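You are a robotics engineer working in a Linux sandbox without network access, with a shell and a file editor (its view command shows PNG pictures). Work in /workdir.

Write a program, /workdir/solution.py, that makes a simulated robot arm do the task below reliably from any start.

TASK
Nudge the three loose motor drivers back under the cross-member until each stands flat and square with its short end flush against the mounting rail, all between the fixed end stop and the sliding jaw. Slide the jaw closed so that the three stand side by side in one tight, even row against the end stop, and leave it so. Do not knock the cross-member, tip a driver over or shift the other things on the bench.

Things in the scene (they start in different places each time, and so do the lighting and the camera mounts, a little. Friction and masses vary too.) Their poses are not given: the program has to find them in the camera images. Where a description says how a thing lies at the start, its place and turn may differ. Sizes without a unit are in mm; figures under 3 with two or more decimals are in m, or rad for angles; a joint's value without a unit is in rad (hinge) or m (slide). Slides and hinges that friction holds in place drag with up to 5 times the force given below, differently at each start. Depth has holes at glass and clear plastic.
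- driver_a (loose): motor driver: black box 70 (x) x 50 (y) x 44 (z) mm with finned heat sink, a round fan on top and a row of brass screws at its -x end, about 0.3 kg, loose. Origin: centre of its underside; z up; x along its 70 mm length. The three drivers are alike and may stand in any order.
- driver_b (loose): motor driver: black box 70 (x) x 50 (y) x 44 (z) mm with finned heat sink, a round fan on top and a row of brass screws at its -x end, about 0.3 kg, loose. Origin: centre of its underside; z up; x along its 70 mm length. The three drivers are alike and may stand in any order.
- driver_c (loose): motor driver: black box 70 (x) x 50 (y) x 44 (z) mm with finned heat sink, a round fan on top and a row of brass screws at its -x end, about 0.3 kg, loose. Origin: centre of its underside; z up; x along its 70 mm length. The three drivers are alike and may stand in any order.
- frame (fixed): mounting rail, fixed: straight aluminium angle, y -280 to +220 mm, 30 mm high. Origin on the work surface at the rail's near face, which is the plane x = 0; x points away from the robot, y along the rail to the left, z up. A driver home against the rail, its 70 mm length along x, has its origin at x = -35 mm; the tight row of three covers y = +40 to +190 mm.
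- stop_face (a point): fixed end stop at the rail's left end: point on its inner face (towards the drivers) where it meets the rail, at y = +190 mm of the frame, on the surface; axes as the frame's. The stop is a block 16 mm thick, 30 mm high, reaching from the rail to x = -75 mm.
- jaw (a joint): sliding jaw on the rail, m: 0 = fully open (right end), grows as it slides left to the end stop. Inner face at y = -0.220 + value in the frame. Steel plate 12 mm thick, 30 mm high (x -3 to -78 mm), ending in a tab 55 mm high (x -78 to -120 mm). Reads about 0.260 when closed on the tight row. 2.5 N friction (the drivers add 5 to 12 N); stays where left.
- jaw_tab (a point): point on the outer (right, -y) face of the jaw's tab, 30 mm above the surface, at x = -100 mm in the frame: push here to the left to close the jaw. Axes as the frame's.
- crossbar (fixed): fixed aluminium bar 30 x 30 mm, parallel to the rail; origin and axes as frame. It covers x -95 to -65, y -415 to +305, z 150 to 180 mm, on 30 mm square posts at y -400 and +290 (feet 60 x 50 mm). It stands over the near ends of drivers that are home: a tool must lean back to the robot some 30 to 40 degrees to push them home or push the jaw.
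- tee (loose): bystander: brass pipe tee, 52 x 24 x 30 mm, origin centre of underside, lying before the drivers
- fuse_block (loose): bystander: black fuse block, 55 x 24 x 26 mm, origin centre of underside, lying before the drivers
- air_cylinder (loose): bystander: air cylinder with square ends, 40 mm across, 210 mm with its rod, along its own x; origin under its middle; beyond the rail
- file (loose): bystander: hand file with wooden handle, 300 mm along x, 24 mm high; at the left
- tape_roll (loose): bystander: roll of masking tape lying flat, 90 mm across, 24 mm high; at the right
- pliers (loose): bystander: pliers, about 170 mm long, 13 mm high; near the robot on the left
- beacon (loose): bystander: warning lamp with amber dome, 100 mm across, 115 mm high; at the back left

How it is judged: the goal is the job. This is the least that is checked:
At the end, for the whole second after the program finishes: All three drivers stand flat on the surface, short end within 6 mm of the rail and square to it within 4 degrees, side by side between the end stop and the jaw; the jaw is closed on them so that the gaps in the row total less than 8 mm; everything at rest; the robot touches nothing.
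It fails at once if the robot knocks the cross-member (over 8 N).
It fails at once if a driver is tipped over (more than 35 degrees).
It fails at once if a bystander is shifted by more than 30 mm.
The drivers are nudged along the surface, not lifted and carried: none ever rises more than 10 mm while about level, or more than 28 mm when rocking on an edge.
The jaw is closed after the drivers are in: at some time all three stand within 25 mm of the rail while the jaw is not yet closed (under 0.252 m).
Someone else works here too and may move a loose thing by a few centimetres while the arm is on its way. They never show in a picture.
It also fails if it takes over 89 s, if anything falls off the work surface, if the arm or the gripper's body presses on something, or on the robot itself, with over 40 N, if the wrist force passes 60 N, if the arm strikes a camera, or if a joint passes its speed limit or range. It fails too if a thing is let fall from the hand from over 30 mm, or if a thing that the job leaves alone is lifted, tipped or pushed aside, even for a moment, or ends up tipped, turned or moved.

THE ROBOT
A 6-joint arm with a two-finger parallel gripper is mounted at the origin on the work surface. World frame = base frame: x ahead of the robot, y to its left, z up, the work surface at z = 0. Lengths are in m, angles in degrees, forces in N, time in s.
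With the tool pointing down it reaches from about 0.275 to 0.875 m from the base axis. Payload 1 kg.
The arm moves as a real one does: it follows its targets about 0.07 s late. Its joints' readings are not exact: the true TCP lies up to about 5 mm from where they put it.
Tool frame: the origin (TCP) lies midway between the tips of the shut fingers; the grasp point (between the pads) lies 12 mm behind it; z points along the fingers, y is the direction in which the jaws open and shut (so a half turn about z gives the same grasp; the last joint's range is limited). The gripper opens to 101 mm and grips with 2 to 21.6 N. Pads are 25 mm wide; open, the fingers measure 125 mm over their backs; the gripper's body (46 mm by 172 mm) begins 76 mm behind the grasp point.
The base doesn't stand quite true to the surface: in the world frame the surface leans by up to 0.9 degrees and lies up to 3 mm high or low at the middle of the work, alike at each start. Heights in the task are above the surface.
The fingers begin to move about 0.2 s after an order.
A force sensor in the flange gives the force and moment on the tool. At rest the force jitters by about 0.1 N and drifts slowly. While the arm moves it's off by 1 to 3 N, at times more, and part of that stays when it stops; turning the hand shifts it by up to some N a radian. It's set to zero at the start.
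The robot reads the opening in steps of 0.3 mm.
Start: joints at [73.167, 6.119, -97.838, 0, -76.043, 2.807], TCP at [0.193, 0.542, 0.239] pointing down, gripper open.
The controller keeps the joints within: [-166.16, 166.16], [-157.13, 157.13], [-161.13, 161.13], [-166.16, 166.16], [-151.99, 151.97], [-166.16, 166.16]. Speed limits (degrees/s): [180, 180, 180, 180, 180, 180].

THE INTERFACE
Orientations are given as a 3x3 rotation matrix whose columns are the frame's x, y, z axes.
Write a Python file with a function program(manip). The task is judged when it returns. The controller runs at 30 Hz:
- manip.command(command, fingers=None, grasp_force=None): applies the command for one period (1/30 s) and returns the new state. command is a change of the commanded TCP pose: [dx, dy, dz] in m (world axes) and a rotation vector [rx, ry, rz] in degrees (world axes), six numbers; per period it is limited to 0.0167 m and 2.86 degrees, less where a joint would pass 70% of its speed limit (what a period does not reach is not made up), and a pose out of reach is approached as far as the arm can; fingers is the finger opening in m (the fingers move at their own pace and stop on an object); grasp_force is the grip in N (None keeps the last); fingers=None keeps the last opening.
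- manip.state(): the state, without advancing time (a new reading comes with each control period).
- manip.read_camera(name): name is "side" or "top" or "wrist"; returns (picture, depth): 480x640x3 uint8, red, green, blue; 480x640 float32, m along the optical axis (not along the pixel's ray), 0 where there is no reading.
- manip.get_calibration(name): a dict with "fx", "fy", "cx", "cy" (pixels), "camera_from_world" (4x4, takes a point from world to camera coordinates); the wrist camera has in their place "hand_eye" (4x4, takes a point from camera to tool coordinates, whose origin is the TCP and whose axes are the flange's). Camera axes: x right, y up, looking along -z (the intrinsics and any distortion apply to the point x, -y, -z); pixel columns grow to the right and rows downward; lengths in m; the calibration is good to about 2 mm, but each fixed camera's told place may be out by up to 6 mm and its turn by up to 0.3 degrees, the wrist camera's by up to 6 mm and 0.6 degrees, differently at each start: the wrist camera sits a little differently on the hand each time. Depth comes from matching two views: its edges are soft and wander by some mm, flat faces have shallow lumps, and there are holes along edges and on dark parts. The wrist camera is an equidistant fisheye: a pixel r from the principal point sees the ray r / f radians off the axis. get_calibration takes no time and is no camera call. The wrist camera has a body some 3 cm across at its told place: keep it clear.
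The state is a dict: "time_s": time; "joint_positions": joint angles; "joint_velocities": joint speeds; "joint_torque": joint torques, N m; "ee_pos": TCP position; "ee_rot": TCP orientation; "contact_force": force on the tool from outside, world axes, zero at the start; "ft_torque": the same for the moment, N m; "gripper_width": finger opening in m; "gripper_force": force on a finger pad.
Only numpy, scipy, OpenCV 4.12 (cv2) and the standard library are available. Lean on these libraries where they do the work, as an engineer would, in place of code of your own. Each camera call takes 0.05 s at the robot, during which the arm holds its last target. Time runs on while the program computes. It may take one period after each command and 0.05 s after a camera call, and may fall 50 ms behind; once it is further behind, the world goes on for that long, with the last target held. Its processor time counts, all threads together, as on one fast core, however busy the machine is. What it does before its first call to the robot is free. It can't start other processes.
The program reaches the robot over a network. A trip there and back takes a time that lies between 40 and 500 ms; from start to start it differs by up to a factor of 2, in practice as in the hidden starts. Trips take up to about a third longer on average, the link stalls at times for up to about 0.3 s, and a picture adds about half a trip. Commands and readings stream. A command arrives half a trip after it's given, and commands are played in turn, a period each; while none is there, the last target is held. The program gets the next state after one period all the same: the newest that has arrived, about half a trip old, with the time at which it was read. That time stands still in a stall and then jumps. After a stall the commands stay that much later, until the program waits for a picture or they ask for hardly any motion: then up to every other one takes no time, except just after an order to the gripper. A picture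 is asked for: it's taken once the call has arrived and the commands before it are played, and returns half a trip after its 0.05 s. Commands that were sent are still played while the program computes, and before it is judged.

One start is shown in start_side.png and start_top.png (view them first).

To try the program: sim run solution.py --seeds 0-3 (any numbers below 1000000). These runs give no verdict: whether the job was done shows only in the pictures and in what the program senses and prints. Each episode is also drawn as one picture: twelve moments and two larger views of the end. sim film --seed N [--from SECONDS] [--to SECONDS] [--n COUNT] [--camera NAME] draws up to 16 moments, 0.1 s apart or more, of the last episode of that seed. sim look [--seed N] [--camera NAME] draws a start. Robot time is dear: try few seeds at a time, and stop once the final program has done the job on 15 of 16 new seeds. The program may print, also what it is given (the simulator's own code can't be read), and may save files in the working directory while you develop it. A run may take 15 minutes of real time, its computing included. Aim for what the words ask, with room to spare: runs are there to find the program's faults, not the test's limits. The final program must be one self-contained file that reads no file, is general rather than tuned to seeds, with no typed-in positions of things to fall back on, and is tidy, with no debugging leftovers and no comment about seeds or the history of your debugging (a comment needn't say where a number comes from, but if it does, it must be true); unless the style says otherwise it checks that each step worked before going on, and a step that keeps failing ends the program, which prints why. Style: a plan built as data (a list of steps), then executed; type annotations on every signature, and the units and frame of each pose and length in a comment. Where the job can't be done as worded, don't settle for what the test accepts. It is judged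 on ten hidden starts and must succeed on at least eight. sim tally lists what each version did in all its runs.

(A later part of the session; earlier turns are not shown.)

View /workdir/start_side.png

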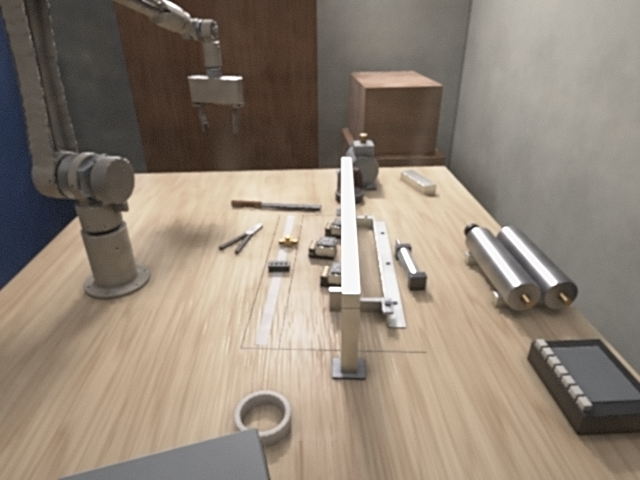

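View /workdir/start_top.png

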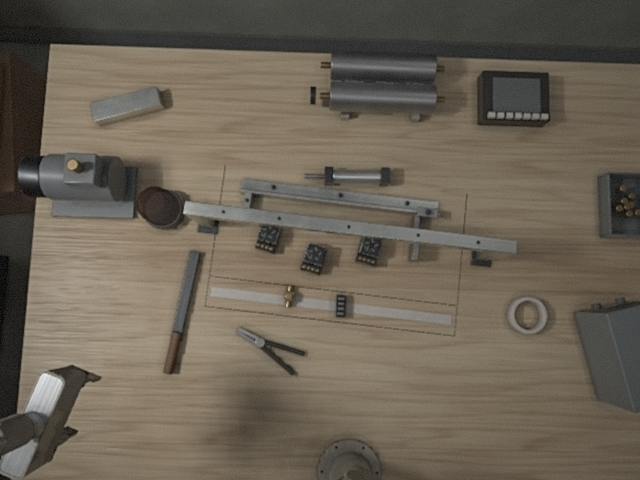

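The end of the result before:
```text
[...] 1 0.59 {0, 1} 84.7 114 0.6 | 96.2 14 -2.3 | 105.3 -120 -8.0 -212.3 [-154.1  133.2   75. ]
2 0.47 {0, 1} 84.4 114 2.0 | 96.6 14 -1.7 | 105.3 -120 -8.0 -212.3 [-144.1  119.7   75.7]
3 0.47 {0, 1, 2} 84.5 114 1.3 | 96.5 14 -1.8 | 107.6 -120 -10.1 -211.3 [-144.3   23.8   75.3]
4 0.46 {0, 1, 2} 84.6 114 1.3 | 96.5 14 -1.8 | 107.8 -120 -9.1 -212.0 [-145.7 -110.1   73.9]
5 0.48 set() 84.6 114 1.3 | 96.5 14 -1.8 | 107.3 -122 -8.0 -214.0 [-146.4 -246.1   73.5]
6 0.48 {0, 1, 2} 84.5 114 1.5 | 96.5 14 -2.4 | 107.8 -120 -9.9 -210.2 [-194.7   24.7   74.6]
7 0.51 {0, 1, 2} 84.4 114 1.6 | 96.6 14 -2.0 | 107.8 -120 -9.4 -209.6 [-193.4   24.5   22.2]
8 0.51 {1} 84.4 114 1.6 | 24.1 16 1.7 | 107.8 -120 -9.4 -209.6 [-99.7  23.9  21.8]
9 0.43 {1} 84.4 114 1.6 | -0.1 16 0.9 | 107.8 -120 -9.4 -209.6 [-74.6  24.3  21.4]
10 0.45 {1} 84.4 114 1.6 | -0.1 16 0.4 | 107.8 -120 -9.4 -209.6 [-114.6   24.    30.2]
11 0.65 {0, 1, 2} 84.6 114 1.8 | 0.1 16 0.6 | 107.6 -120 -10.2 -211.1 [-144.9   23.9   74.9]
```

```bash
cd /workdir; python3 -m cProfile -s tottime off.py | sed -n '16,36p' | cut -c1-150; cat solution.py devtail.py > dev.py; sim run dev.py --seeds 2-3
```

```text
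         715025 function calls (697168 primitive calls) in 10.880 seconds

   Ordered by: internal time

   ncalls  tottime  percall  cumtime  percall filename:lineno(function)
     1296    6.584    0.005    6.584    0.005 {filter2D}
       48    0.349    0.007    0.450    0.009 solution.py:276(map_layer)
       17    0.337    0.020    0.460    0.027 solution.py:459(wrist_points)
      127    0.272    0.002    0.272    0.002 solution.py:92(to_local)
      158    0.239    0.002    0.239    0.002 solution.py:89(to_parent)
      160    0.189    0.001    0.194    0.001 solution.py:191(within)
       10    0.172    0.017    0.337    0.034 solution.py:223(pixel_rays)
     3787    0.129    0.000    0.129    0.000 {method 'reduce' of 'numpy.ufunc' objects}
      505    0.105    0.000    0.105    0.000 {built-in method marshal.loads}
       12    0.101    0.008    0.868    0.072 solution.py:467(view)
    91/88    0.100    0.001    0.106    0.001 {built-in method _imp.create_dynamic}
       37    0.100    0.003    0.101    0.003 _shape_base_impl.py:676(dstack)
        5    0.081    0.016    3.013    0.603 solution.py:653(survey)
      432    0.078    0.000    6.675    0.015 {built-in method builtins.sum}
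       23    0.060    0.003    0.261    0.011 solution.py:316(refine_driver)
       16    0.055    0.003    7.216    0.451 solution.py:300(find_drivers)
seed 2: ran (58.62 s, 2.17 s of it while the program computed)
  peaks (forces smoothed over 0.04 s; joint_speed as a share of its limit): {'wrist_N': 19.1, 'joint_speed': 0.39}
  printed:
    survey the bench: done at 0.5 s
    calibrate the wrist camera: done at 0.6 s
       top [ 0.659 -0.079  0.005] -5.7 97.8 132 -12.0 | 89.3 10 8.0 | 57.0 -112 0.0 jaw -215.3 cam [ 5.3 -1.2 -2.5] trip 0.64
    info: done at 0.6 s
    lean in: done at 4.7 s
    register the fixture: done at 5.2 s
       t=6.8 tcp [-160.  132.   68.] *101.1 132 -12.4 | *91.4 10 5.6 | *62.5 -112 -13.4 jaw -215.3
       t=8.9 tcp [-192.  140.   18.] *101.1 132 -14.4 | *91.5 10 4.9 |  62.5 -112 -13.4 jaw -215.3
       t=13.2 tcp [-107.  133.   19.] *19.6 132 -0.0 |  91.5 10 4.9 |  62.5 -112 -13.4 jaw -215.3
       t=16.4 tcp [-89. 132.  18.] *0.2 132 -0.8 |  91.5 10 4.9 |  62.5 -112 -13.4 jaw -215.3
    seat the left driver: done at 16.4 s
       t=19.0 tcp [-160.   10.   69.] *0.1 132 -0.0 | *91.6 10 6.4 | *62.5 -112 -12.8 jaw -213.4
       t=20.9 tcp [-183.    6.   17.] *0.1 130 -0.2 | *91.4 10 5.2 | *62.3 -112 -12.1 jaw -213.4
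       t=25.0 tcp [-102.   10.   19.] *-0.2 132 -0.3 | *14.1 10 -0.7 |  62.3 -112 -12.1 jaw -213.4
       t=28.2 tcp [-90.  10.  17.] *-0.1 132 -0.1 | *0.1 10 -0.3 |  62.3 -112 -12.1 jaw -213.4
    seat the middle driver: done at 28.2 s
       t=30.6 tcp [-152. -112.   69.] *0.0 132 -0.5 | *-0.1 8 0.6 | *62.8 -112 -11.9 jaw -213.8
       t=32.8 tcp [-154. -105.   17.] *-0.2 132 -0.4 | *-0.0 8 -0.3 | *62.7 -112 -13.5 jaw -213.8
       t=36.5 tcp [-106. -110.   19.]  -0.2 132 -0.4 | *-0.2 8 -0.6 | *18.8 -112 -0.6 jaw -213.7
       t=40.1 tcp [ -89. -112.   18.]  -0.2 132 -0.4 | *-0.4 8 -0.0 | *-0.1 -112 -0.5 jaw -214.0
    seat the right driver: done at 40.1 s
       t=42.5 tcp [-139.    9.   69.] *0.0 132 -0.2 | *-0.1 8 -0.3 | *-0.3 -112 -0.0 jaw -213.9
    confirm the drivers: done at 42.5 s
    close the jaw: done at 55.5 s
       t=56.8 tcp [-138.   65.   69.] *-0.5 164 -0.1 | *-0.3 114 0.4 | *-0.3 64 0.1 jaw 40.7
      driver -0.5 mm from the rail at y 164 mm, turned -0.1 deg
      driver -0.3 mm from the rail at y 114 mm, turned 0.4 deg
      driver -0.3 mm from the rail at y 64 mm, turned 0.1 deg
      slack in the row -0.7 mm
    check the row: done at 56.8 s
    OK
    data/r6590_785.pkl rail shift [-4.5  0.4 -7.5]
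seed 3: ran (56.33 s, 1.7 s of it while the program computed)
  peaks (forces smoothed over 0.04 s; joint_speed as a share of its limit): {'wrist_N': 22.18, 'joint_speed': 0.43}
  printed:
    survey the bench: done at 0.3 s
    calibrate the wrist camera: done at 0.6 s
       top [ 0.647  0.003 -0.001] 1.2 73.0 116 0.0 | 91.1 8 20.0 | 97.3 -112 -8.0 jaw -185.5 cam [ 0.3 -0.4  1. ] trip 0.61
    info: done at 0.6 s
    lean in: done at 4.5 s
    register the fixture: done at 5.0 s
       t=6.5 tcp [-160.  116.   68.] *74.2 116 1.2 | *92.6 8 18.0 | *99.0 -112 -6.7 jaw -185.5
       t=8.5 tcp [-164.  115.   18.] *74.2 116 0.3 |  93.1 8 20.0 |  99.0 -112 -6.7 jaw -185.5
       t=13.2 tcp [-89. 116.  17.] *-0.3 116 0.2 |  93.1 8 20.0 |  99.0 -112 -6.7 jaw -185.5
    seat the left driver: done at 13.2 s
       t=16.0 tcp [-159.    8.   69.] *-0.5 116 -0.4 | *92.5 8 17.9 | *99.2 -112 -7.8 jaw -182.3
       t=18.1 tcp [-184.   -3.   17.] *-0.5 116 0.2 | *92.5 8 17.7 | *99.4 -112 -8.4 jaw -182.1
       t=22.2 tcp [-108.    6.   19.] *-0.2 116 0.2 | *20.4 8 0.5 |  99.4 -112 -8.4 jaw -182.1
       t=25.8 tcp [-89.   8.  18.] *-0.5 116 -0.6 | *-0.4 6 0.1 |  99.4 -112 -8.4 jaw -182.1
    seat the middle driver: done at 25.8 s
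       t=28.6 tcp [-159. -112.   68.] *-0.7 116 0.3 | *-0.6 6 0.8 | *99.2 -112 -8.1 jaw -183.4
       t=30.7 tcp [-191. -107.   17.] *-0.1 118 0.5 | *-0.3 6 -0.4 | *99.2 -112 -8.3 jaw -183.3
       t=35.1 tcp [-105. -111.   18.]  -0.1 118 0.5 | *-0.4 6 0.3 | *16.6 -112 0.2 jaw -184.2
       t=38.4 tcp [ -89. -112.   18.]  -0.1 118 0.5 | *-0.6 6 0.2 | *-0.2 -112 -0.1 jaw -184.2
    seat the right driver: done at 38.4 s
       t=40.9 tcp [-140.    4.   69.] *0.0 116 0.7 | *-0.4 8 0.2 | *-0.3 -110 0.1 jaw -182.7
    confirm the drivers: done at 40.9 s
    close the jaw: done at 53.0 s
       t=54.4 tcp [-141.   65.   69.] *-0.2 164 1.1 | *-0.3 114 0.6 | *-0.3 66 0.4 jaw 41.2
      driver -0.2 mm from the rail at y 164 mm, turned 1.1 deg
      driver -0.3 mm from the rail at y 114 mm, turned 0.6 deg
      driver -0.3 mm from the rail at y 66 mm, turned 0.4 deg
      slack in the row -1.2 mm
    check the row: done at 54.4 s
    OK
    data/r6471_29.pkl rail shift [-1.   7.3 -0.5]
seed 2 drawn, picture: /workdir/pics/film_8_2.png
seed 3 drawn, picture: /workdir/pics/film_8_3.png
2 run
```

View /workdir/pics/film_8_2.png

```bash
cd /workdir; cat > fplot.py <<'E'
import pickle,sys,numpy as np,cv2
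out=[]
for f in sys.argv[1:]:
    d=pickle.load(open(f,'rb'));L=[l for l in d['log'] if l[2]]
    t=np.array([l[1]['time_s'] for l in L]);F=np.array([l[1]['contact_force']@l[2][0] for l in L]);P=np.array([(l[1]['ee_pos']-l[2][1])@l[2][0] for l in L])
    img=np.full((640,1800,3),255,np.uint8)
    for g in range(-40,41,10): cv2.line(img,(0,160-g*4),(1800,160-g*4),(210,210,210))
    for g in range(0,90,5): cv2.line(img,(g*20,0),(g*20,640),(210,210,210));cv2.putText(img,str(g),(g*20,12),0,.4,0)
    for k,c in enumerate([(0,0,255),(0,160,0),(255,0,0)]):
        cv2.polylines(img,[np.c_[t*20,160-F[:,k]*4].astype(np.int32)],False,c);cv2.polylines(img,[np.c_[t*20,450-P[:,k]*700].astype(np.int32)],False,c)
    out.append(img);print(f,'min J3',min(l[1]['joint_positions'][2] for l in L))
cv2.imwrite('w.png',np.vstack(out))
E
python3 fplot.py data/r6590_785.pkl data/r6471_29.pkl
python3 - <<'E'
import pickle,numpy as np
for f in ('r6590_785','r6471_29'):
    d=pickle.load(open(f'/workdir/data/{f}.pkl','rb'))
    for c,s,fr in d['log'][::4]:
        if fr and s['time_s']>45:
            c=(c-fr[1])@fr[0]*1000
            if 5<c[1]<32 and c[2]<30: print(round(s['time_s'],2),c.round(1),((s['ee_pos']-fr[1])@fr[0]*1000).round(1),(s['contact_force']@fr[0]).round(1))
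E
```

View /workdir/w.png

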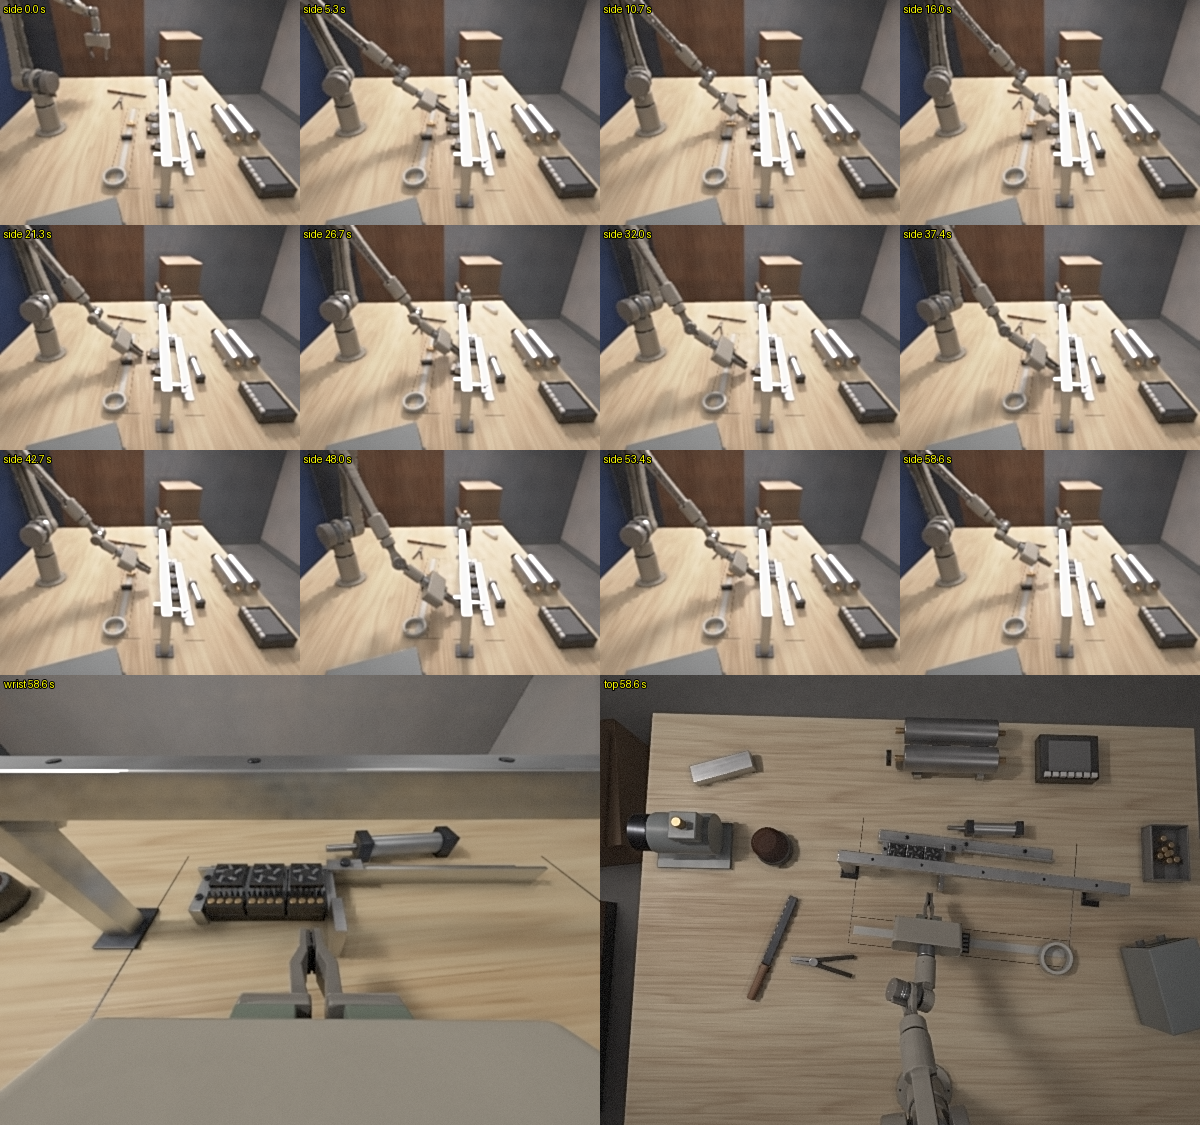

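```text
data/r6590_785.pkl min J3 -155.99609154331938
data/r6471_29.pkl min J3 -158.49139924055288
51.58 [-97.   5.  26.] [-98.8 -13.1  25.6] [ -0.5 -16.5  -2.8]
51.73 [-97.   11.5  26. ] [-98.8  -5.7  25.6] [ -0.7 -16.4  -2.4]
51.86 [-97.   14.8  26. ] [-98.8   0.9  25.6] [ -0.6 -15.5  -2.6]
51.99 [-97.  15.  26.] [-98.9   6.1  25.6] [ -0.4 -15.6  -2.5]
52.12 [-97.   15.6  26. ] [-98.9   7.   25.6] [ -0.3 -15.8  -2.1]
52.25 [-97.   16.6  26. ] [-98.9   7.1  25.6] [ -0.3 -16.1  -2.4]
52.37 [-97.   17.6  26. ] [-98.9   7.9  25.6] [ -0.8 -16.2  -2.7]
52.52 [-97.   18.7  26. ] [-98.9   9.1  25.6] [ -0.3 -16.   -2.6]
52.65 [-97.   19.8  26. ] [-98.9  10.1  25.6] [ -0.8 -16.3  -2.6]
52.79 [-97.   20.8  26. ] [-98.9  11.2  25.6] [ -0.7 -16.5  -2.5]
52.92 [-97.   21.9  26. ] [-98.9  12.1  25.5] [ -0.7 -16.2  -2.8]
53.05 [-97.   22.9  26. ] [-98.9  13.   25.5] [ -0.7 -16.6  -2.8]
53.18 [-97.  24.  26.] [-98.9  14.   25.5] [ -0.8 -16.1  -2.7]
53.3 [-97.  25.  26.] [-98.9  15.   25.5] [ -1.1 -16.4  -2.6]
53.46 [-97.   26.1  26. ] [-98.9  16.2  25.5] [ -1.  -16.1  -3.1]
53.58 [-97.   27.2  26. ] [-98.9  17.1  25.5] [ -0.9 -15.8  -2.8]
53.71 [-97.   28.2  26. ] [-98.9  17.9  25.5] [ -0.5 -16.3  -2.7]
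53.83 [-97.   28.9  26. ] [-98.9  17.9  25.6] [ -0.5 -18.2  -3.2]
53.99 [-97.  29.  26.] [-98.9  17.9  25.6] [  0.  -20.   -3.4]
54.12 [-97.  29.  26.] [-98.9  17.9  25.6] [  0.1 -20.1  -3.3]
54.25 [-97.   28.3  26. ] [-98.9  17.9  25.6] [ -0.  -20.   -3.3]
54.36 [-97.   22.1  26. ] [-98.9  17.9  25.6] [  0.2 -20.5  -3.4]
54.5 [-97.   13.1  26. ] [-98.8  17.9  25.5] [ -3.2 -13.2  -1.2]
54.66 [-97.    5.7  26. ] [-97.9  15.3  26.2] [-2.9  0.2 -1. ]
49.09 [-97.   5.  26.] [-97.6  -9.   26.5] [ 3.6 -9.5 -2.1]
49.22 [-97.   11.5  26. ] [-97.6  -2.9  26.6] [ 3.6 -9.5 -1.8]
49.34 [-97.   14.8  26. ] [-97.6   3.2  26.6] [ 3.5 -9.3 -1.2]
49.47 [-97.  15.  26.] [-97.6   9.2  26.6] [ 4.1 -8.6 -1.6]
49.58 [-97.   15.6  26. ] [-97.6  12.5  26.6] [ 3.8 -8.9 -1.8]
49.73 [-97.   16.6  26. ] [-97.6  12.9  26.6] [ 4.  -9.2 -1.7]
49.88 [-97.   17.6  26. ] [-97.6  13.3  26.6] [ 3.8 -9.6 -1.6]
50.02 [-97.   18.7  26. ] [-97.6  14.3  26.6] [ 3.9 -9.2 -1.5]
50.16 [-97.   19.8  26. ] [-97.6  15.4  26.6] [ 3.8 -9.2 -1.5]
50.27 [-97.   20.8  26. ] [-97.6  16.2  26.6] [ 3.7 -9.3 -1.3]
50.41 [-97.   21.9  26. ] [-97.6  17.3  26.6] [ 3.8 -9.3 -1.5]
50.51 [-97.   22.9  26. ] [-97.6  18.1  26.6] [ 3.8 -9.2 -1.9]
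50.66 [-97.  24.  26.] [-97.6  18.7  26.6] [  4.5 -10.4  -2.3]
50.77 [-97.  25.  26.] [-97.6  18.7  26.6] [  5.  -12.3  -2.6]
50.85 [-97.   26.1  26. ] [-97.6  18.7  26.6] [  5.1 -13.2  -2.8]
51.09 [-97.   27.2  26. ] [-97.7  18.7  26.6] [  5.7 -15.4  -3.6]
51.22 [-97.   28.2  26. ] [-97.7  18.7  26.6] [  6.  -16.4  -3.8]
51.35 [-97.   28.9  26. ] [-97.7  18.8  26.6] [  6.6 -18.2  -4.2]
51.48 [-97.  29.  26.] [-97.7  18.8  26.6] [  6.9 -19.7  -4.8]
51.62 [-97.  29.  26.] [-97.7  18.8  26.6] [  7.6 -21.3  -5.9]
51.74 [-97.   28.3  26. ] [-97.8  18.8  26.7] [  7.6 -22.   -6. ]
51.88 [-97.   22.1  26. ] [-97.8  18.8  26.7] [  7.6 -21.9  -5.5]
52.02 [-97.   13.1  26. ] [-97.7  18.7  26.6] [  4.4 -17.   -3.5]
52.12 [-97.    5.7  26. ] [-97.5  18.4  26.5] [ 0.9 -5.  -0.5]
```

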